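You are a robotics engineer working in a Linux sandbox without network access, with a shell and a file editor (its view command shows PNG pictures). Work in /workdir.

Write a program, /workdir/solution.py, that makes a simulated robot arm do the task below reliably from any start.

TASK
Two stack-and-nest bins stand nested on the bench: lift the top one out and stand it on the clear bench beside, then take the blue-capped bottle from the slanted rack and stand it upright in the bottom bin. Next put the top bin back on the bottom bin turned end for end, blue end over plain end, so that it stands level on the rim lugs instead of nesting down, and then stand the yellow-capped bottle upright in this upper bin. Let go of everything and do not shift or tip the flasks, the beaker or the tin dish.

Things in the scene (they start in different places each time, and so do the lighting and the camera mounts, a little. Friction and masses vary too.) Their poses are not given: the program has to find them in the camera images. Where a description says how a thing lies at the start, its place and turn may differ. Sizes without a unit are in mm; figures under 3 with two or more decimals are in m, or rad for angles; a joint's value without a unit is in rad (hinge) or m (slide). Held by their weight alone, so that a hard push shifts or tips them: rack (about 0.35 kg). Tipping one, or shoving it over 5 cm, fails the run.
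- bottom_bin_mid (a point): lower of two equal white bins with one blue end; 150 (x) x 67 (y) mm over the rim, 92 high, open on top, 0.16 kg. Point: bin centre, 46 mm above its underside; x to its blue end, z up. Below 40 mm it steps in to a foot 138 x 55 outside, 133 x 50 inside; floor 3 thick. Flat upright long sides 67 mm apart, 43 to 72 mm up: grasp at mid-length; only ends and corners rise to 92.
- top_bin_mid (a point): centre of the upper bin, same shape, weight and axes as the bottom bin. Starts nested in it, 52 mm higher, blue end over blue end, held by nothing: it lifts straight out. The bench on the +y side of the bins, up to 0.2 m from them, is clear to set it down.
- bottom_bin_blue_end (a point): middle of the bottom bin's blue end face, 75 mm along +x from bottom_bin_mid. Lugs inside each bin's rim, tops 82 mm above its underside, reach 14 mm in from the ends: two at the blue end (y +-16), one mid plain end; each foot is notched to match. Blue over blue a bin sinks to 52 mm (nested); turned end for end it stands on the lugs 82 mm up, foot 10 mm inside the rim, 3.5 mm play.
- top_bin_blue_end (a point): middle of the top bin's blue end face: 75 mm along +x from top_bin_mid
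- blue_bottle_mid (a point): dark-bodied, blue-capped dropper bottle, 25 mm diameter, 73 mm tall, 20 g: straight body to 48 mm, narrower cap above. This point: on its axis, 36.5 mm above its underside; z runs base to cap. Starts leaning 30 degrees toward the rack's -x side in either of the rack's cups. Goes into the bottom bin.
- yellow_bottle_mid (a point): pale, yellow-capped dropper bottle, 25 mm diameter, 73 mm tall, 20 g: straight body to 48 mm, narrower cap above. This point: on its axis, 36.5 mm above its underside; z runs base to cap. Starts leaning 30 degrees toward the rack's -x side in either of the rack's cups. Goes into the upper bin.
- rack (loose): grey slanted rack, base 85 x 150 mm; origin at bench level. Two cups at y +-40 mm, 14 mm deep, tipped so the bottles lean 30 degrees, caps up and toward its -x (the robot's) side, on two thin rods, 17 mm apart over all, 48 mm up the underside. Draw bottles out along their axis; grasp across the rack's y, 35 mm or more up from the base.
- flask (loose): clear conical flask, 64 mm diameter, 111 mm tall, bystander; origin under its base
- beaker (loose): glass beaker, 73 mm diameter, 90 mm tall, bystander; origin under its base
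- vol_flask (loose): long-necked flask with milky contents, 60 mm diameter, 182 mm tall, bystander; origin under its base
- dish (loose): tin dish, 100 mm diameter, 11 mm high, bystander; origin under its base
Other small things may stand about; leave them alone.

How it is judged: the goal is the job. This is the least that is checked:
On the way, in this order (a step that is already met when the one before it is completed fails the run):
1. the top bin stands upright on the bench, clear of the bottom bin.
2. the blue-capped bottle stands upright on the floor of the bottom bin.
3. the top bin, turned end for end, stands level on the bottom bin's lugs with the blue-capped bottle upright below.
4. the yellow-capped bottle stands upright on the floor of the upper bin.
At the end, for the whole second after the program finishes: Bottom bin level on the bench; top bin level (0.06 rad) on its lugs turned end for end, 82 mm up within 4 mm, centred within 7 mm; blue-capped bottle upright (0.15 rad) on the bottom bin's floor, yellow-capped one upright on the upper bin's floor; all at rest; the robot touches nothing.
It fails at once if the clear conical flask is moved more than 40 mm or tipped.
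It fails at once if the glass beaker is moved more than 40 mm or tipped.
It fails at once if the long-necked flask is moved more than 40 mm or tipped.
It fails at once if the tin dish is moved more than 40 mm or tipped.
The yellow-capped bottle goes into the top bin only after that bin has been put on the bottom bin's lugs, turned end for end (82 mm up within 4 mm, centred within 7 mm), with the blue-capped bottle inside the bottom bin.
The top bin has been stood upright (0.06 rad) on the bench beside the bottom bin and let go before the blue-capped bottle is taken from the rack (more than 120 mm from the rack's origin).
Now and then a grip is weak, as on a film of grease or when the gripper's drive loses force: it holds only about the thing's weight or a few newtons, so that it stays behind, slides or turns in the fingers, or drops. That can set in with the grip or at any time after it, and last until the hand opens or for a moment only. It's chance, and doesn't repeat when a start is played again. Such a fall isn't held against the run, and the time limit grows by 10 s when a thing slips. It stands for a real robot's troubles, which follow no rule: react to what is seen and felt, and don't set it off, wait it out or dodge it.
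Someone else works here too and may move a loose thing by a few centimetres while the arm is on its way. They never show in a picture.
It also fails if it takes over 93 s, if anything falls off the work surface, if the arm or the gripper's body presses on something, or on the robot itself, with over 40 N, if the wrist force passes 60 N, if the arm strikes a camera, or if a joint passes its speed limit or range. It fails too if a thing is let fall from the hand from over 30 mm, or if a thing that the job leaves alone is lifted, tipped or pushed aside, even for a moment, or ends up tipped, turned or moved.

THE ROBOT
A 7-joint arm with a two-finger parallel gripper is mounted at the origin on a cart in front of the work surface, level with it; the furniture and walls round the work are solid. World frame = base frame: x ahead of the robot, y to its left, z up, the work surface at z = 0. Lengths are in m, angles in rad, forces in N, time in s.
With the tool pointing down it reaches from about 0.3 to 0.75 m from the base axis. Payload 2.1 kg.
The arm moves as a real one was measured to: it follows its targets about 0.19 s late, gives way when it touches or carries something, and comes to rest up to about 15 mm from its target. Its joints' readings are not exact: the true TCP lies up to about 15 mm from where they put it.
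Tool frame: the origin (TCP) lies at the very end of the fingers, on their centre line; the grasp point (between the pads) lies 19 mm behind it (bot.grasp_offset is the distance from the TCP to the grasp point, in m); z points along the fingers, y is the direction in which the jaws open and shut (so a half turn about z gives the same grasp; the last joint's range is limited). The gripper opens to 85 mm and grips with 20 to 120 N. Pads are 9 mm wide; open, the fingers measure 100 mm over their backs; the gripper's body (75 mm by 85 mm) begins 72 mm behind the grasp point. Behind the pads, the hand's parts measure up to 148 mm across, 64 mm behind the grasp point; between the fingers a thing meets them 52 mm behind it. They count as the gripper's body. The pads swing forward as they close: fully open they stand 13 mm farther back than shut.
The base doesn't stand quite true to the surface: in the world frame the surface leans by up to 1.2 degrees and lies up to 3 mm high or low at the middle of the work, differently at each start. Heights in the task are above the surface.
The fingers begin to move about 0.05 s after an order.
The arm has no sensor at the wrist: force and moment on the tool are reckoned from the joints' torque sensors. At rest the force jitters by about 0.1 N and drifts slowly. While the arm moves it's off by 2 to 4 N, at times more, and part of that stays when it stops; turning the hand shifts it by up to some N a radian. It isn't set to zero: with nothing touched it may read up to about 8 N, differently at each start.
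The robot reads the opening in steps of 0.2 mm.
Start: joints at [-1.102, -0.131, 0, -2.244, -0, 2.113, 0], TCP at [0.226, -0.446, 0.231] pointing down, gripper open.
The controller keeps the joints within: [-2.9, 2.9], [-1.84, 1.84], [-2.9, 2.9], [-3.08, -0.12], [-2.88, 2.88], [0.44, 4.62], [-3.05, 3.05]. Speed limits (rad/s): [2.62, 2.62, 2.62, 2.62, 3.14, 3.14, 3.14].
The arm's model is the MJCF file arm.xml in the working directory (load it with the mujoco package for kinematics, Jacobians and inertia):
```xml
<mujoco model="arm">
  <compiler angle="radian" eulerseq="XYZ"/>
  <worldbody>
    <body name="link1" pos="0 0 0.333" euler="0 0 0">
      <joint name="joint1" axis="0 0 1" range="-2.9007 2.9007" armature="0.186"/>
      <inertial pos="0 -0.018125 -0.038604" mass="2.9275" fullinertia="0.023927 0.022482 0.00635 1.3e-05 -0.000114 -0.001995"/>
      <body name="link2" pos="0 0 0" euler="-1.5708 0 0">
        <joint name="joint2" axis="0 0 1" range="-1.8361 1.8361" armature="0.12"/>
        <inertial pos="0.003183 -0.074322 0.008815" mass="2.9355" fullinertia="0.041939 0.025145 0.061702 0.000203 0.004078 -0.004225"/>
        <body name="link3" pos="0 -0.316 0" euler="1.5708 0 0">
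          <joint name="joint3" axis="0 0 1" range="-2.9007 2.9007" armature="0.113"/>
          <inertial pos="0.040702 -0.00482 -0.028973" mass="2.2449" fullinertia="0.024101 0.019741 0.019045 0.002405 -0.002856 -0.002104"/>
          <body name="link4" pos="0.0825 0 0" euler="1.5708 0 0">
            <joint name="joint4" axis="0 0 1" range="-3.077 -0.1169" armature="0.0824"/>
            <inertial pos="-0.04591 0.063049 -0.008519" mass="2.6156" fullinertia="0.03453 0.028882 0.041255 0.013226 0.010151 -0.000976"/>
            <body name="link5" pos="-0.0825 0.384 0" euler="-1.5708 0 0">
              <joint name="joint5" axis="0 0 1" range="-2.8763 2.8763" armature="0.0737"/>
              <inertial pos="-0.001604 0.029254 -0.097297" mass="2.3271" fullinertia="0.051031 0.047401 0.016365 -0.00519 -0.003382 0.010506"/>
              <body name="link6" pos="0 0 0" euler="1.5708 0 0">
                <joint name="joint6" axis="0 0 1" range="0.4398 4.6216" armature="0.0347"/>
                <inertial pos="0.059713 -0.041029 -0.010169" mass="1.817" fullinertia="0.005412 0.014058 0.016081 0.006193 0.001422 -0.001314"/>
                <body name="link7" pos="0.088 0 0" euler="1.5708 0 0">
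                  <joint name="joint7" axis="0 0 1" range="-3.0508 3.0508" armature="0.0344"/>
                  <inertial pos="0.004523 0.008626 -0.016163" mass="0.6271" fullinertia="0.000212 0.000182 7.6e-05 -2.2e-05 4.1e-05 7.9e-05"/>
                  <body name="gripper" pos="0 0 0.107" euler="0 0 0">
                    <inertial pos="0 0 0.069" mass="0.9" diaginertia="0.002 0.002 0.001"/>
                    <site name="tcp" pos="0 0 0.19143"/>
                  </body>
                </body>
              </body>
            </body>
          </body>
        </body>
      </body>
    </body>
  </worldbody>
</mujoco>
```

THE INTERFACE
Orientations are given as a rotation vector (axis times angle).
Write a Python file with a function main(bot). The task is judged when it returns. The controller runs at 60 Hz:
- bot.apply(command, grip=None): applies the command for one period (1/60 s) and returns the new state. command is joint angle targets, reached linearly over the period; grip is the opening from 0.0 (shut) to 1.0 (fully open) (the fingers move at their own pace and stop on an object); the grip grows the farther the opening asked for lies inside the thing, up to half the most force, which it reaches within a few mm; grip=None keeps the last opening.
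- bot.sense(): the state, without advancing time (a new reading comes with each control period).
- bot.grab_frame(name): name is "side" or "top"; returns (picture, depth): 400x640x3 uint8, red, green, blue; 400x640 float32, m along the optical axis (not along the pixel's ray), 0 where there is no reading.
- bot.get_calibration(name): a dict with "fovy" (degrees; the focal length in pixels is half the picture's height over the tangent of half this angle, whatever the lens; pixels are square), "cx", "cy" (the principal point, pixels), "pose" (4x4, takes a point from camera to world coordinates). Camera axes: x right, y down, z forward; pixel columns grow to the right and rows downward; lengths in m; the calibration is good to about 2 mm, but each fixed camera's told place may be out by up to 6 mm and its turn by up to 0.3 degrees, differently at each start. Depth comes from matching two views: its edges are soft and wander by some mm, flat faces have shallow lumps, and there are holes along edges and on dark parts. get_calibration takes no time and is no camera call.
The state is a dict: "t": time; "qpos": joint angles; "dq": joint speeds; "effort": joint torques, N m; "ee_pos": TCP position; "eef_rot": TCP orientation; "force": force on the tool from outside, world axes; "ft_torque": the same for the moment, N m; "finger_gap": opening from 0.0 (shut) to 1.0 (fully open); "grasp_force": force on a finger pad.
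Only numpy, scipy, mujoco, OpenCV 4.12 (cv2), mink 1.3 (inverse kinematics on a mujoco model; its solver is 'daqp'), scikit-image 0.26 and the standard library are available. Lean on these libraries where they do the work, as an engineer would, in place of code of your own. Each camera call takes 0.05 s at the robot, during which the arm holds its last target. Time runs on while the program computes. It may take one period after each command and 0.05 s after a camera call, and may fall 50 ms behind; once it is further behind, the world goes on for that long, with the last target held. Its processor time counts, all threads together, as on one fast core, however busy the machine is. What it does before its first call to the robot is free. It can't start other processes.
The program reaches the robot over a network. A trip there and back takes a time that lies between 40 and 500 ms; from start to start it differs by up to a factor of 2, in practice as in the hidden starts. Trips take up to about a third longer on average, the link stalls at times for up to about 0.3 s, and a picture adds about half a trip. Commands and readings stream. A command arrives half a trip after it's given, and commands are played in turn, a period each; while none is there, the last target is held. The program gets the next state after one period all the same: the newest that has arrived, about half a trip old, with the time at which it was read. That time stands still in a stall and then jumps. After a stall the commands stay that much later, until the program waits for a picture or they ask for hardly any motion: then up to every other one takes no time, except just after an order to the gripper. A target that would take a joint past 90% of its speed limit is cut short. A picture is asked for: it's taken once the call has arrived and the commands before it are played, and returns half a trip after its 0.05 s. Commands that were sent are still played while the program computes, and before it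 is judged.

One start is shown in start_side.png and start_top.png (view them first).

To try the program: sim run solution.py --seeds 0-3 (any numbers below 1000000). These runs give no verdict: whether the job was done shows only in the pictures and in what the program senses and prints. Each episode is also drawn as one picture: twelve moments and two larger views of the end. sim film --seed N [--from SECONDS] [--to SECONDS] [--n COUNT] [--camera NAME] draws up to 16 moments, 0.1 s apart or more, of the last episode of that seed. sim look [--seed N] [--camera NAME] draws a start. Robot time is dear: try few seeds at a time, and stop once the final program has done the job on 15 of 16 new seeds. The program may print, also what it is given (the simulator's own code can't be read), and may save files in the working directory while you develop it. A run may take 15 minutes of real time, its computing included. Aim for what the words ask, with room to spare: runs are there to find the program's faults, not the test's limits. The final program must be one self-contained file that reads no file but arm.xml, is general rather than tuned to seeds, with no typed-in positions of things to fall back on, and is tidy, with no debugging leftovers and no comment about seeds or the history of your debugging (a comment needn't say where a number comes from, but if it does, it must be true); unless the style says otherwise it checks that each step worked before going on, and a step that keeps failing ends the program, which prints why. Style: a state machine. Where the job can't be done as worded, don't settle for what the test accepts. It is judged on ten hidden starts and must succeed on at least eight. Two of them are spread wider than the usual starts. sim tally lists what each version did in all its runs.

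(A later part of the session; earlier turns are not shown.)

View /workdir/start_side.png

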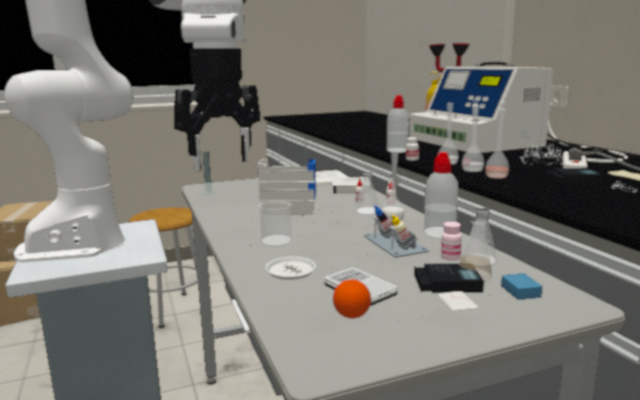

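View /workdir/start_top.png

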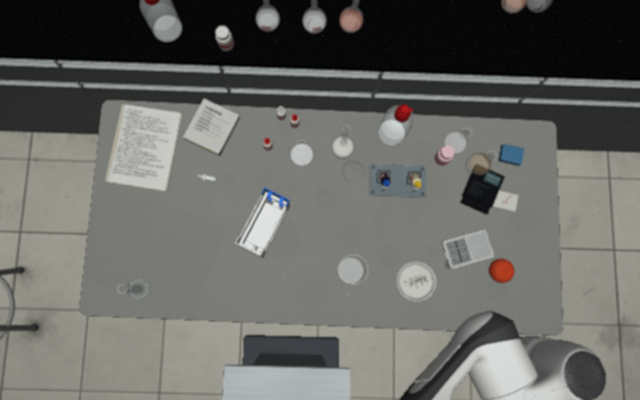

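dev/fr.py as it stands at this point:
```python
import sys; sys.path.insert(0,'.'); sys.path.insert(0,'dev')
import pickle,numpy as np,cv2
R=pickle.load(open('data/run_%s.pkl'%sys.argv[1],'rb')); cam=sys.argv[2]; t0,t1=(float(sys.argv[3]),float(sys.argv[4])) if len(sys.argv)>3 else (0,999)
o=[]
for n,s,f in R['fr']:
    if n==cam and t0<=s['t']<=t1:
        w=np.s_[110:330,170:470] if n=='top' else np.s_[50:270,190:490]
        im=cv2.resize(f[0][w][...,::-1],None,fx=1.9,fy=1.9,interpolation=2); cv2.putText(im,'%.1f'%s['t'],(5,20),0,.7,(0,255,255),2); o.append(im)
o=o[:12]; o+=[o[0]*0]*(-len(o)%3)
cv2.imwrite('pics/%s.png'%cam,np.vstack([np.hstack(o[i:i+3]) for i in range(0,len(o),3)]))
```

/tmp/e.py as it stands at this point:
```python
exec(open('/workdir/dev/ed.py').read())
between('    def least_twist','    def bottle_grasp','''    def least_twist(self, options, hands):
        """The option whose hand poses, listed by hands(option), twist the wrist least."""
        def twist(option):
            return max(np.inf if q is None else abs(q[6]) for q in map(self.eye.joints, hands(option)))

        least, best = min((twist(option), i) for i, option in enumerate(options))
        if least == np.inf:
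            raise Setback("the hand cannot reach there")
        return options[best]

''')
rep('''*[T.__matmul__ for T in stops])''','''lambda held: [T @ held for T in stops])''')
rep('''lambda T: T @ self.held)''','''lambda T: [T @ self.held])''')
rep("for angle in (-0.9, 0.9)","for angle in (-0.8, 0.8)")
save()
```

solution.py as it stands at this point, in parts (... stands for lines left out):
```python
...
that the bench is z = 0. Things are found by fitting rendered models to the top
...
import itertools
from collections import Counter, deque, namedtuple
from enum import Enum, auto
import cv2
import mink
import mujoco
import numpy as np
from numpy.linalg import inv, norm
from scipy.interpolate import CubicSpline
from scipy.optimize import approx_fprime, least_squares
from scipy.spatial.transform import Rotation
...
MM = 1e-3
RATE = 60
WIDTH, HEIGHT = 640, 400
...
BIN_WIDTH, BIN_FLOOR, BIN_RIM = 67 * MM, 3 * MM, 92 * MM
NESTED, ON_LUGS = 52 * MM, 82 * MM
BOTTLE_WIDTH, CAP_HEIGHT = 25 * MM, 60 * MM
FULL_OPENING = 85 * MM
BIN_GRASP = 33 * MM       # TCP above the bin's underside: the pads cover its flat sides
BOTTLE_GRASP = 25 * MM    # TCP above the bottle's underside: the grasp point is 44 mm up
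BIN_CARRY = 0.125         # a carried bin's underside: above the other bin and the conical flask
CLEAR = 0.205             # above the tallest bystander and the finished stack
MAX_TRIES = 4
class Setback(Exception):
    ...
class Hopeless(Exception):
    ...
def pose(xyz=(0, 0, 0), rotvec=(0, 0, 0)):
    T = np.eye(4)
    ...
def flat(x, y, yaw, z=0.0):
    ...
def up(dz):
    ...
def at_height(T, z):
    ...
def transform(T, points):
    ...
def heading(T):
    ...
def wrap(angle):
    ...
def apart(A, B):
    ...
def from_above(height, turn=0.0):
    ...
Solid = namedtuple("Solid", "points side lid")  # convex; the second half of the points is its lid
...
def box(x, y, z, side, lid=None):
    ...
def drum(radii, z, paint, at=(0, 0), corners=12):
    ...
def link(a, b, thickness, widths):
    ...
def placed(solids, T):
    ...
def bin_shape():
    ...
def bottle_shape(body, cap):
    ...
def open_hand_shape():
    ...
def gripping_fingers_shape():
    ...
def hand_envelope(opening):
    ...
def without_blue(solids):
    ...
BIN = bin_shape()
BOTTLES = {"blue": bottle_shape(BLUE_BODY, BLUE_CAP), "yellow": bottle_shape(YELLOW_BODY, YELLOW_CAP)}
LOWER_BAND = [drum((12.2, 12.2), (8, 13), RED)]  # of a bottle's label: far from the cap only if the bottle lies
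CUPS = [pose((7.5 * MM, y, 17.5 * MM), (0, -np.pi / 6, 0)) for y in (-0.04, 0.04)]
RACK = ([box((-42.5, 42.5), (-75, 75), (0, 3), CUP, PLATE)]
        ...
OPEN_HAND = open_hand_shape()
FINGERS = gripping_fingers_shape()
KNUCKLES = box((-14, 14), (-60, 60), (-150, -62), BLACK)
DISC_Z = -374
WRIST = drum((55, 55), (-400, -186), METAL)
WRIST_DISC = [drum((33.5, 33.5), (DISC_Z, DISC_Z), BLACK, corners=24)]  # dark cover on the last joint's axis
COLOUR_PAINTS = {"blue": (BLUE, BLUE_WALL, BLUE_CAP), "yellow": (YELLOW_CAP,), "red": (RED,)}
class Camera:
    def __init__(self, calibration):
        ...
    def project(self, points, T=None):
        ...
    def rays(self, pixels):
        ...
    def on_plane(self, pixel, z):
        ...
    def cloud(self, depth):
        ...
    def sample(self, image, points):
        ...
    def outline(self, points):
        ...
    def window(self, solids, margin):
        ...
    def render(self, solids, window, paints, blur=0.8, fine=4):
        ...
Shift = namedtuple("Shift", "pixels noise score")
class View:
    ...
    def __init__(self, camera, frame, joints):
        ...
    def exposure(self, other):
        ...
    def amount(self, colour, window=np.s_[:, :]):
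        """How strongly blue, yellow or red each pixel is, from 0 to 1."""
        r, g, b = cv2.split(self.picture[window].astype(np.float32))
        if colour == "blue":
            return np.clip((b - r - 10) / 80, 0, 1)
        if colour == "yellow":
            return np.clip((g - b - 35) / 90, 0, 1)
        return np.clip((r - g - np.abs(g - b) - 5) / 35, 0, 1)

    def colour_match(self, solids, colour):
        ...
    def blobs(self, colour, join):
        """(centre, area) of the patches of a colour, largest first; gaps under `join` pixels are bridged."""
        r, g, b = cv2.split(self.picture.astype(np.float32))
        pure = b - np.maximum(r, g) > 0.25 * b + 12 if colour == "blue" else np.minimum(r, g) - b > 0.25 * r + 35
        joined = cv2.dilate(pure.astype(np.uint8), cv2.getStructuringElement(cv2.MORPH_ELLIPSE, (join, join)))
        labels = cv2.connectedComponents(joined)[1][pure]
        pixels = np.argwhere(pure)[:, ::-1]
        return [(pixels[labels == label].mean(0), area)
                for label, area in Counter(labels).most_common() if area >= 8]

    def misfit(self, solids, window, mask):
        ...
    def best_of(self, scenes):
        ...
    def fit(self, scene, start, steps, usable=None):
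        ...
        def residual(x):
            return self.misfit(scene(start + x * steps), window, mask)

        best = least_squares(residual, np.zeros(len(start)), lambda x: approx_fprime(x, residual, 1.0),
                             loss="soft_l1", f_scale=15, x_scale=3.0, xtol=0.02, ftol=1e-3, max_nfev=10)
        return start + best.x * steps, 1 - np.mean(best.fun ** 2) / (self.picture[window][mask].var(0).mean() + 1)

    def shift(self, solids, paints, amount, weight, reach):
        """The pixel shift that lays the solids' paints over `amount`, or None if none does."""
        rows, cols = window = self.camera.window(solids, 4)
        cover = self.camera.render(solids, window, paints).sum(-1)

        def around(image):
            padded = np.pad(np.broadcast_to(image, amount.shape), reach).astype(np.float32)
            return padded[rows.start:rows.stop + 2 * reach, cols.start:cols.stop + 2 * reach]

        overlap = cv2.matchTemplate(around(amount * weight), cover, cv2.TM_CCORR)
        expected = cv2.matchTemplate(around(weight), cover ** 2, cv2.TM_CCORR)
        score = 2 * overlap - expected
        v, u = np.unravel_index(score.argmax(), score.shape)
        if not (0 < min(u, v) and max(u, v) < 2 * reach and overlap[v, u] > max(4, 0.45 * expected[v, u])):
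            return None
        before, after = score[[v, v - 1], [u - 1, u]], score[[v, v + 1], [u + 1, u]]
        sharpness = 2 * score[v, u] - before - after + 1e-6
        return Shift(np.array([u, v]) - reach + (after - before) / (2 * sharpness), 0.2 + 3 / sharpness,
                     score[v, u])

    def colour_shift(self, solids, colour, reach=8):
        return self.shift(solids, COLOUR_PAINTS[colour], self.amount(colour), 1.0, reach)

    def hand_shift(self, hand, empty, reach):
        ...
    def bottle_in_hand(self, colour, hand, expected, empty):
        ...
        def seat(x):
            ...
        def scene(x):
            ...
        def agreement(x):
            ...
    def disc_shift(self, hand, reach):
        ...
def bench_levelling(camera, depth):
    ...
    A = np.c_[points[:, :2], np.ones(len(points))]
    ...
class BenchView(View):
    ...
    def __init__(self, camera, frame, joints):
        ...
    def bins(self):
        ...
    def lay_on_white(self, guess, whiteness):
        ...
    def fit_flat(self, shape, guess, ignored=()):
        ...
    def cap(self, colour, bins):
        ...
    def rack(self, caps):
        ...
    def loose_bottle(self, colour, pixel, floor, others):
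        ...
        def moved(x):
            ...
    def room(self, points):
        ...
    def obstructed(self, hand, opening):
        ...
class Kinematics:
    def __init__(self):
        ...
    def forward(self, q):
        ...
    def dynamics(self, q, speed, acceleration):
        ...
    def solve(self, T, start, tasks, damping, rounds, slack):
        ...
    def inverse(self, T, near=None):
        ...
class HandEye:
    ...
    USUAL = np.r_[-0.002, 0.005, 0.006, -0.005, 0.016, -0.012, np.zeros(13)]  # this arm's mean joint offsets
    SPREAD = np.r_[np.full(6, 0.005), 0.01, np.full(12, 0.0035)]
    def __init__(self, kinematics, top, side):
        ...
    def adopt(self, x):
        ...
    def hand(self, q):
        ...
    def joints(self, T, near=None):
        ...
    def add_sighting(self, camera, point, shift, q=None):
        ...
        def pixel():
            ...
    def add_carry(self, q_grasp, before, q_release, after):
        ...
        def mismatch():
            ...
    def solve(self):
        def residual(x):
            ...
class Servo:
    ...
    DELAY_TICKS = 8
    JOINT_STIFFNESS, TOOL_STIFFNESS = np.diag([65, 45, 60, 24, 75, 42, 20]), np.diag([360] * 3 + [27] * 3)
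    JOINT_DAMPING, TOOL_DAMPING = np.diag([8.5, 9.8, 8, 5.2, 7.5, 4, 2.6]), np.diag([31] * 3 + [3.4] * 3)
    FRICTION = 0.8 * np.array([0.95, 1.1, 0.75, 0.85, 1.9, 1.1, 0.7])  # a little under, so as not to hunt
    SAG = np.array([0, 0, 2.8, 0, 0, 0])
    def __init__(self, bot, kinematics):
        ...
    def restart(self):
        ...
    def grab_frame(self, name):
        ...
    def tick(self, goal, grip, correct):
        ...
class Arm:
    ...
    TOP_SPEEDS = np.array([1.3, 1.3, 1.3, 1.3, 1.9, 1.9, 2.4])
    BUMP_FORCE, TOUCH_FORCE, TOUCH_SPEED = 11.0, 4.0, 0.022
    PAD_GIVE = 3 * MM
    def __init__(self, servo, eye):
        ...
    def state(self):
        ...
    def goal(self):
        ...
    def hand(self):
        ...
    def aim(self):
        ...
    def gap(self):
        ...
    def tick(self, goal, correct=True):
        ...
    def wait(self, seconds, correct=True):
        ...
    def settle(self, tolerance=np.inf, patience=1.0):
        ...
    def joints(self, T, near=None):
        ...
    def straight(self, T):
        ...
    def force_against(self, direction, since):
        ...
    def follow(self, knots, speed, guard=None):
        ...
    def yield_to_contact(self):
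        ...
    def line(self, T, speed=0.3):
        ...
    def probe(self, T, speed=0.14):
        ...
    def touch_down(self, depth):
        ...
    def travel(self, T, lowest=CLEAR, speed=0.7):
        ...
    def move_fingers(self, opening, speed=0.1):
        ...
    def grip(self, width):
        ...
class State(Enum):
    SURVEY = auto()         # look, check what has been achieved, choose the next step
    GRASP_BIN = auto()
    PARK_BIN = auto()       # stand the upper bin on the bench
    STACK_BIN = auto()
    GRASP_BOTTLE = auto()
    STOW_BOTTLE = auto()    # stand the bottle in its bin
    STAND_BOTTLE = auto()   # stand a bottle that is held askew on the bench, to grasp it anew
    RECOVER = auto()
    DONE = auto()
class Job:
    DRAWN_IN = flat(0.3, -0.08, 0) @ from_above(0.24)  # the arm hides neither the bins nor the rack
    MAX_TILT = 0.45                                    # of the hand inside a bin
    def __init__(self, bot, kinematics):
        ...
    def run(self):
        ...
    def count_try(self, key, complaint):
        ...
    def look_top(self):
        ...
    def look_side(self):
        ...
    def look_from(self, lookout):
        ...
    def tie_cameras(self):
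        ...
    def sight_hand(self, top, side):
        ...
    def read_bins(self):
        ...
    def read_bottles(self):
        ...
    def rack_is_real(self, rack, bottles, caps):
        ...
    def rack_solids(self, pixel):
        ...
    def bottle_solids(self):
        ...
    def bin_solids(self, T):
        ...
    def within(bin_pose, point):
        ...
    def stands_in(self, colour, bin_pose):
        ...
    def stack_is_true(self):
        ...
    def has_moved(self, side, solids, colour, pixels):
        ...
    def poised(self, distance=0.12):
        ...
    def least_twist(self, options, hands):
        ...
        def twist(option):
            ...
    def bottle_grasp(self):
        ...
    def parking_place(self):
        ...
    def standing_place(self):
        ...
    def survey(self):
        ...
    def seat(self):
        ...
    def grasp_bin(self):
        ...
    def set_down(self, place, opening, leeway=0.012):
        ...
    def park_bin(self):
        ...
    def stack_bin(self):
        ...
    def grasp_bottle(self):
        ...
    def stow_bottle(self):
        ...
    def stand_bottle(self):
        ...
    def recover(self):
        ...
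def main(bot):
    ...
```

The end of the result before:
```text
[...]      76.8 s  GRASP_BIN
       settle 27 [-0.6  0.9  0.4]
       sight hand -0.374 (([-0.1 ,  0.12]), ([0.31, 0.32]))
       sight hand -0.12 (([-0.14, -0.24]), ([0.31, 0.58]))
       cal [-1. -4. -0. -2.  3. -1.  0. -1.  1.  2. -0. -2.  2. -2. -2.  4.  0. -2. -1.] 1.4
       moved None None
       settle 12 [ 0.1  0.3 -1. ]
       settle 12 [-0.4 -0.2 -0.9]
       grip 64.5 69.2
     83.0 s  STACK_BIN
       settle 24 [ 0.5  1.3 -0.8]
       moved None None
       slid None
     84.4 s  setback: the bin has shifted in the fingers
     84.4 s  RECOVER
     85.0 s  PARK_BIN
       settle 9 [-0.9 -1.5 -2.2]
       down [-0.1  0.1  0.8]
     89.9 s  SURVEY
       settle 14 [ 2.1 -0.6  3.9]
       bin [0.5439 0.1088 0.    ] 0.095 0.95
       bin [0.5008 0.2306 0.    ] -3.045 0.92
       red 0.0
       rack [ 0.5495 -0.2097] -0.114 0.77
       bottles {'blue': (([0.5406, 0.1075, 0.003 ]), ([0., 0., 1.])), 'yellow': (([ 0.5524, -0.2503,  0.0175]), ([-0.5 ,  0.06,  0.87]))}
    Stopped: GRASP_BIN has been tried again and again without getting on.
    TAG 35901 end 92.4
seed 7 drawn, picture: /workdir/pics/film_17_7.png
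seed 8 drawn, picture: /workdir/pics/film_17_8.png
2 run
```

```bash
cd /workdir && python dev/fr.py 35901 side 0 46
```

View /workdir/pics/side.png

View /workdir/pics/film_17_7.png

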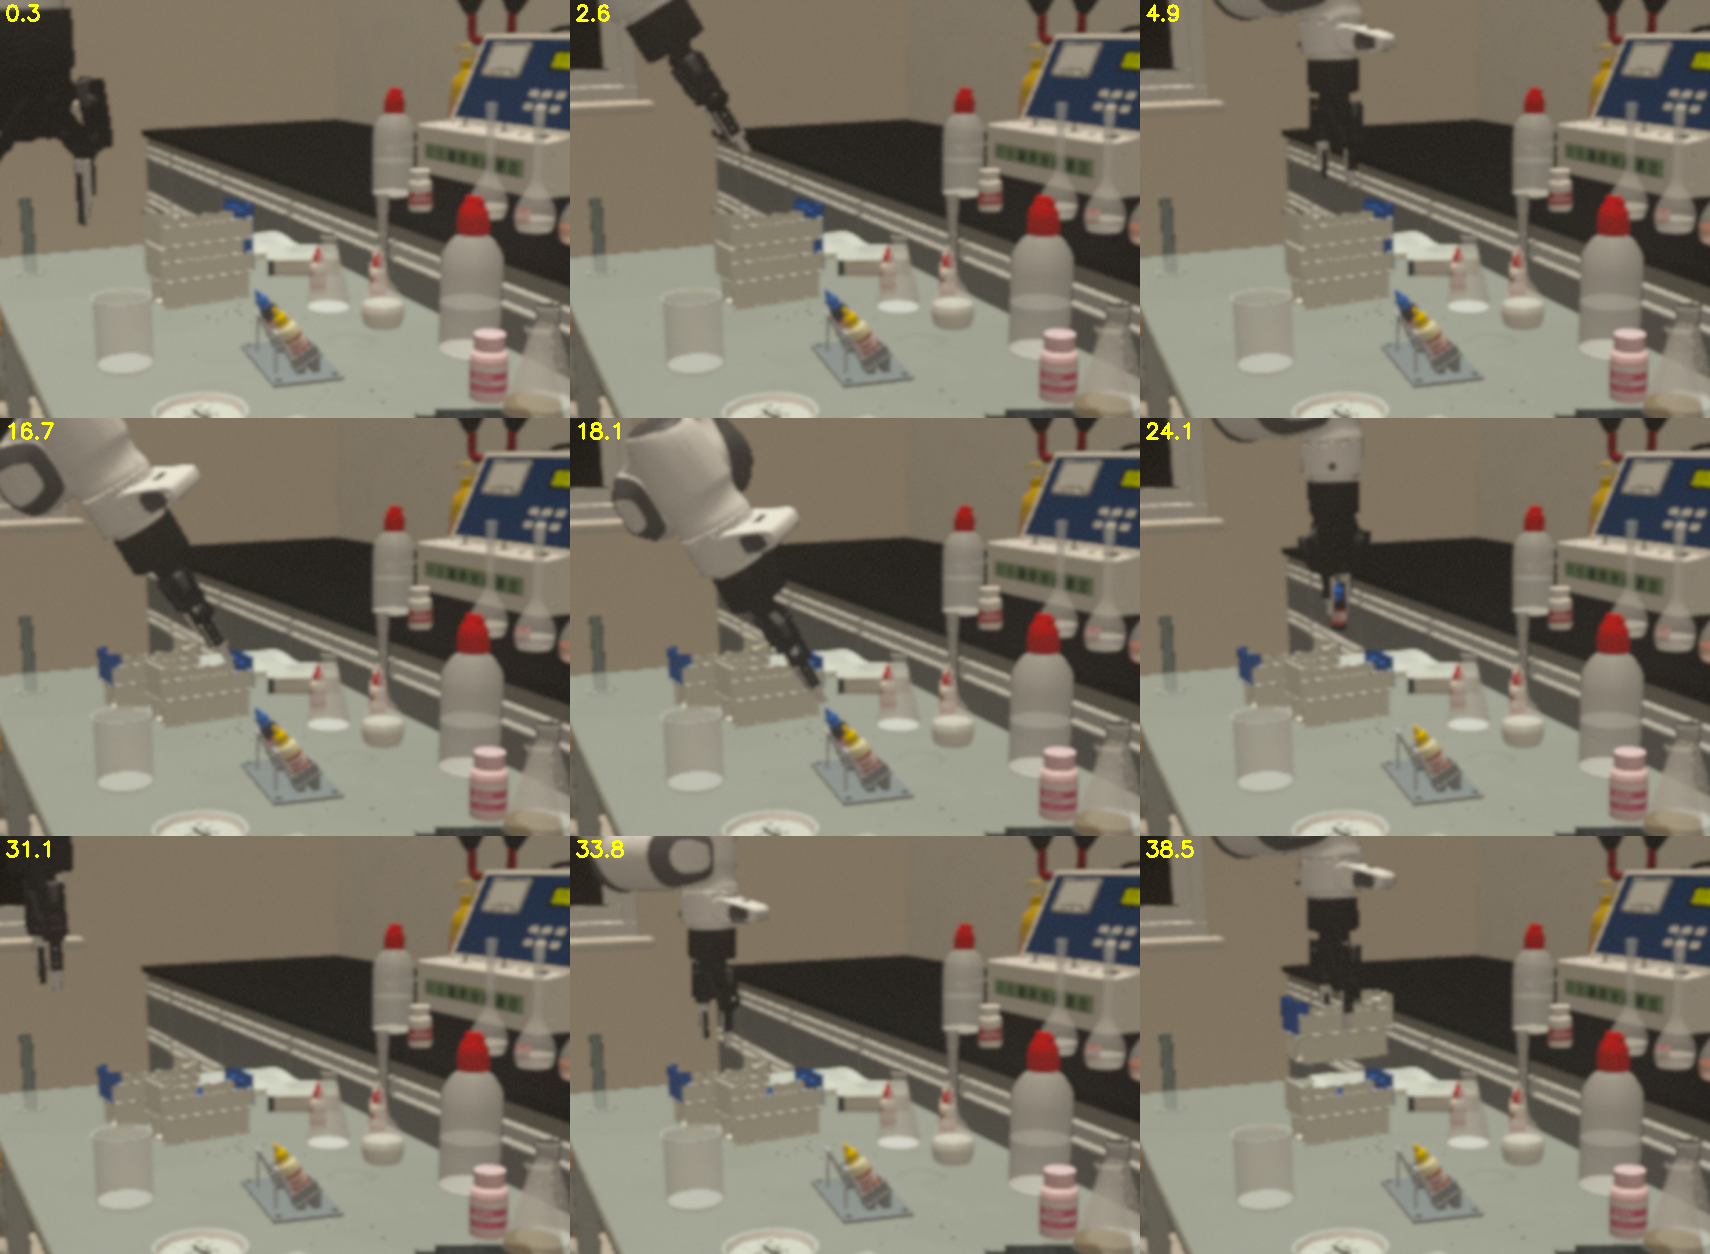

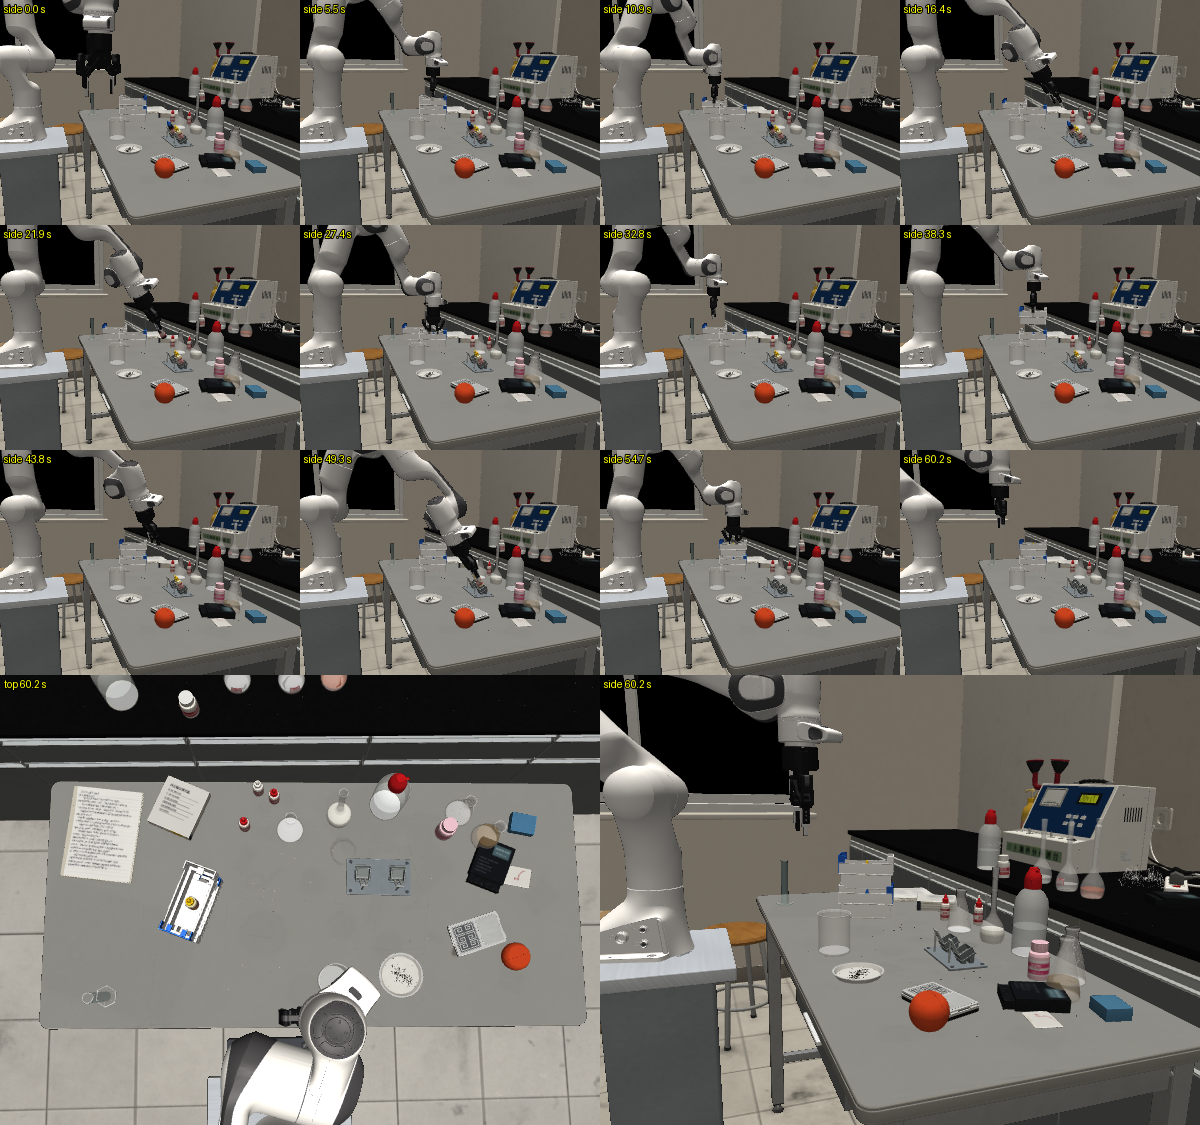

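```bash
cd /workdir && python - <<'EOF'
exec(open('dev/rp.py').read())
import io,contextlib,glob
for tag in '90337 12095 20397 96453 64136 41280 15636 61586 35901'.split():
  R=load(tag)
  with contextlib.redirect_stdout(io.StringIO()):
    j=Job(B(R),Kinematics()); j.read_bins(); j.read_bottles(); j.tie_cameras()
  v=j.empty_side; P=v.picture.astype(float); out=[]
  for sol,paints in ((placed(BIN,j.upper_bin),[BLUE,BLUE_WALL]),(j.bottle_solids(),[BLUE_CAP]),(j.bottle_solids(),[YELLOW_CAP]),(placed(BIN,j.upper_bin),[WHITE_WALL])):
    w=j.side.window(sol,2); c=j.side.render(sol,w,paints).sum(-1); out.append(np.median(P[w][c>.8*c.max()],0).astype(int))
  t=j.empty_top; P=t.picture.astype(float)
  for sol,paints in ((j.bottle_solids(),[BLUE_CAP]),(j.bottle_solids(),[YELLOW_CAP]),(placed(BIN,j.upper_bin),[WHITE])):
    w=j.top.window(sol,2); c=j.top.render(sol,w,paints).sum(-1); out.append(np.median(P[w][c>.8*c.max()],0).astype(int))
  print(tag,*out,'mean',v.picture.mean((0,1)).astype(int),'bench',t.bench_colour)
EOF
```

```text
90337 [ 28  66 119] [ 27  66 123] [156 131   0] [142 143 135] [ 27  66 131] [187 152  40] [228 229 221] mean [118 115 107] bench [140. 139. 128.]
12095 [ 24  75 130] [ 31  80 139] [188 154   0] [159 158 139] [ 26  65 127] [184 150  36] [218 219 191] mean [127 120 108] bench [130. 135. 119.]
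20397 [ 23  57 103] [ 28  75 122] [162 134   0] [125 124 114] [ 27  66 134] [179 146  39] [237 237 230] mean [112 108 100] bench [138. 137. 129.]
96453 [ 34  78 145] [ 28  77 138] [176 149   0] [173 172 164] [ 28  71 140] [190 155  43] [237 238 229] mean [129 125 117] bench [138. 141. 133.]
64136 [ 51  79 121] [ 61  91 141] [177 152  26] [161 156 146] [ 27  72 144] [189 159  41] [225 230 232] mean [131 128 119] bench [125. 129. 125.]
41280 [ 25  64 122] [ 26  78 141] [183 153   0] [161 151 143] [ 26  72 144] [191 160  44] [222 229 233] mean [117 113 106] bench [122. 127. 126.]
15636 [ 22  53 104] [ 19  66 121] [151 126   0] [127 127 122] [ 44  75 136] [174 148  51] [214 220 222] mean [106 105  99] bench [120. 123. 120.]
61586 [ 56  85 141] [ 62  92 144] [182 157  38] [171 168 163] [ 26  72 146] [187 157  37] [225 228 229] mean [126 123 116] bench [125. 127. 122.]
35901 [ 49  69 102] [ 64  91 132] [172 143  29] [140 132 113] [ 30  72 135] [189 153  37] [228 235 227] mean [125 118 104] bench [128. 133. 129.]
```

```bash
cd /workdir && cat > /tmp/e.py <<'EOF'
exec(open('/workdir/dev/ed.py').read())
rep("return np.clip((b - r - 10) / 80, 0, 1)","return np.clip((b - r - 10) / 65, 0, 1)")
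rep('''        pure = b - np.maximum(r, g) > 0.25 * b + 12 if colour == "blue" else np.minimum(r, g) - b > 0.25 * r + 35
''','''        if colour == "blue":
            pure = (b - r > 45) & (b - g > 0.52 * (b - r))
        else:
            pure = (g - b > 65) & (np.abs(r - g) < 0.5 * (g - b))
''')
rep("def shift(self, solids, paints, amount, weight, reach):","def shift(self, solids, paints, amount, weight, reach, least=0.45):")
rep("max(4, 0.45 * expected[v, u])","max(4, least * expected[v, u])")
rep("self.amount(colour), 1.0, reach)","self.amount(colour), 1.0, reach, least=0.3)")
save()
EOF
python /tmp/e.py; python - <<'EOF'
exec(open('dev/rp.py').read())
for tag in '90337 12095 20397 96453 64136 41280 15636 61586 35901'.split():
  R=load(tag); c=Camera(R['cal']['top']); T=[x for x in R['fr'] if x[0]=='top']
  for n,s,f in (T[0],T[-1]):
    v=View(c,f,s['qpos']); print(tag,*[[(tuple(p.astype(int).tolist()),a) for p,a in v.blobs(col,7)] for col in ('blue','yellow')])
EOF
```

```text
90337 [((294, 185), 151), ((410, 185), 44)] [((378, 177), 30)]
90337 [((262, 233), 96)] [((378, 177), 35)]
12095 [((227, 180), 177), ((391, 188), 42)] [((423, 185), 36)]
12095 [((251, 231), 101)] [((240, 205), 33)]
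20397 [((269, 183), 153), ((394, 191), 45)] [((426, 193), 30)]
20397 [((275, 239), 84)] [((272, 211), 29)]
96453 [((283, 185), 149), ((419, 214), 46)] [((388, 204), 32)]
96453 [((259, 236), 93), ((296, 193), 9)] [((272, 211), 34)]
64136 [((282, 193), 178), ((353, 174), 47)] [((385, 172), 31)]
64136 [((249, 242), 136), ((293, 203), 9)] [((266, 217), 36)]
41280 [((229, 189), 190), ((400, 211), 46)] [((369, 203), 31)]
41280 [((219, 243), 134), ((244, 194), 11)] [((226, 216), 30)]
15636 [((247, 165), 166), ((409, 199), 40)] [((377, 205), 27)]
15636 [((230, 217), 122), ((261, 172), 14)] [((378, 205), 25)]
61586 [((224, 174), 189), ((369, 181), 51)] [((401, 182), 34)]
61586 [((199, 227), 151), ((239, 182), 19)] [((213, 200), 30)]
35901 [((246, 173), 174), ((362, 205), 37)] [((394, 208), 31)]
35901 [((247, 176), 127), ((203, 250), 115), ((252, 206), 35)] [((394, 208), 32)]
```

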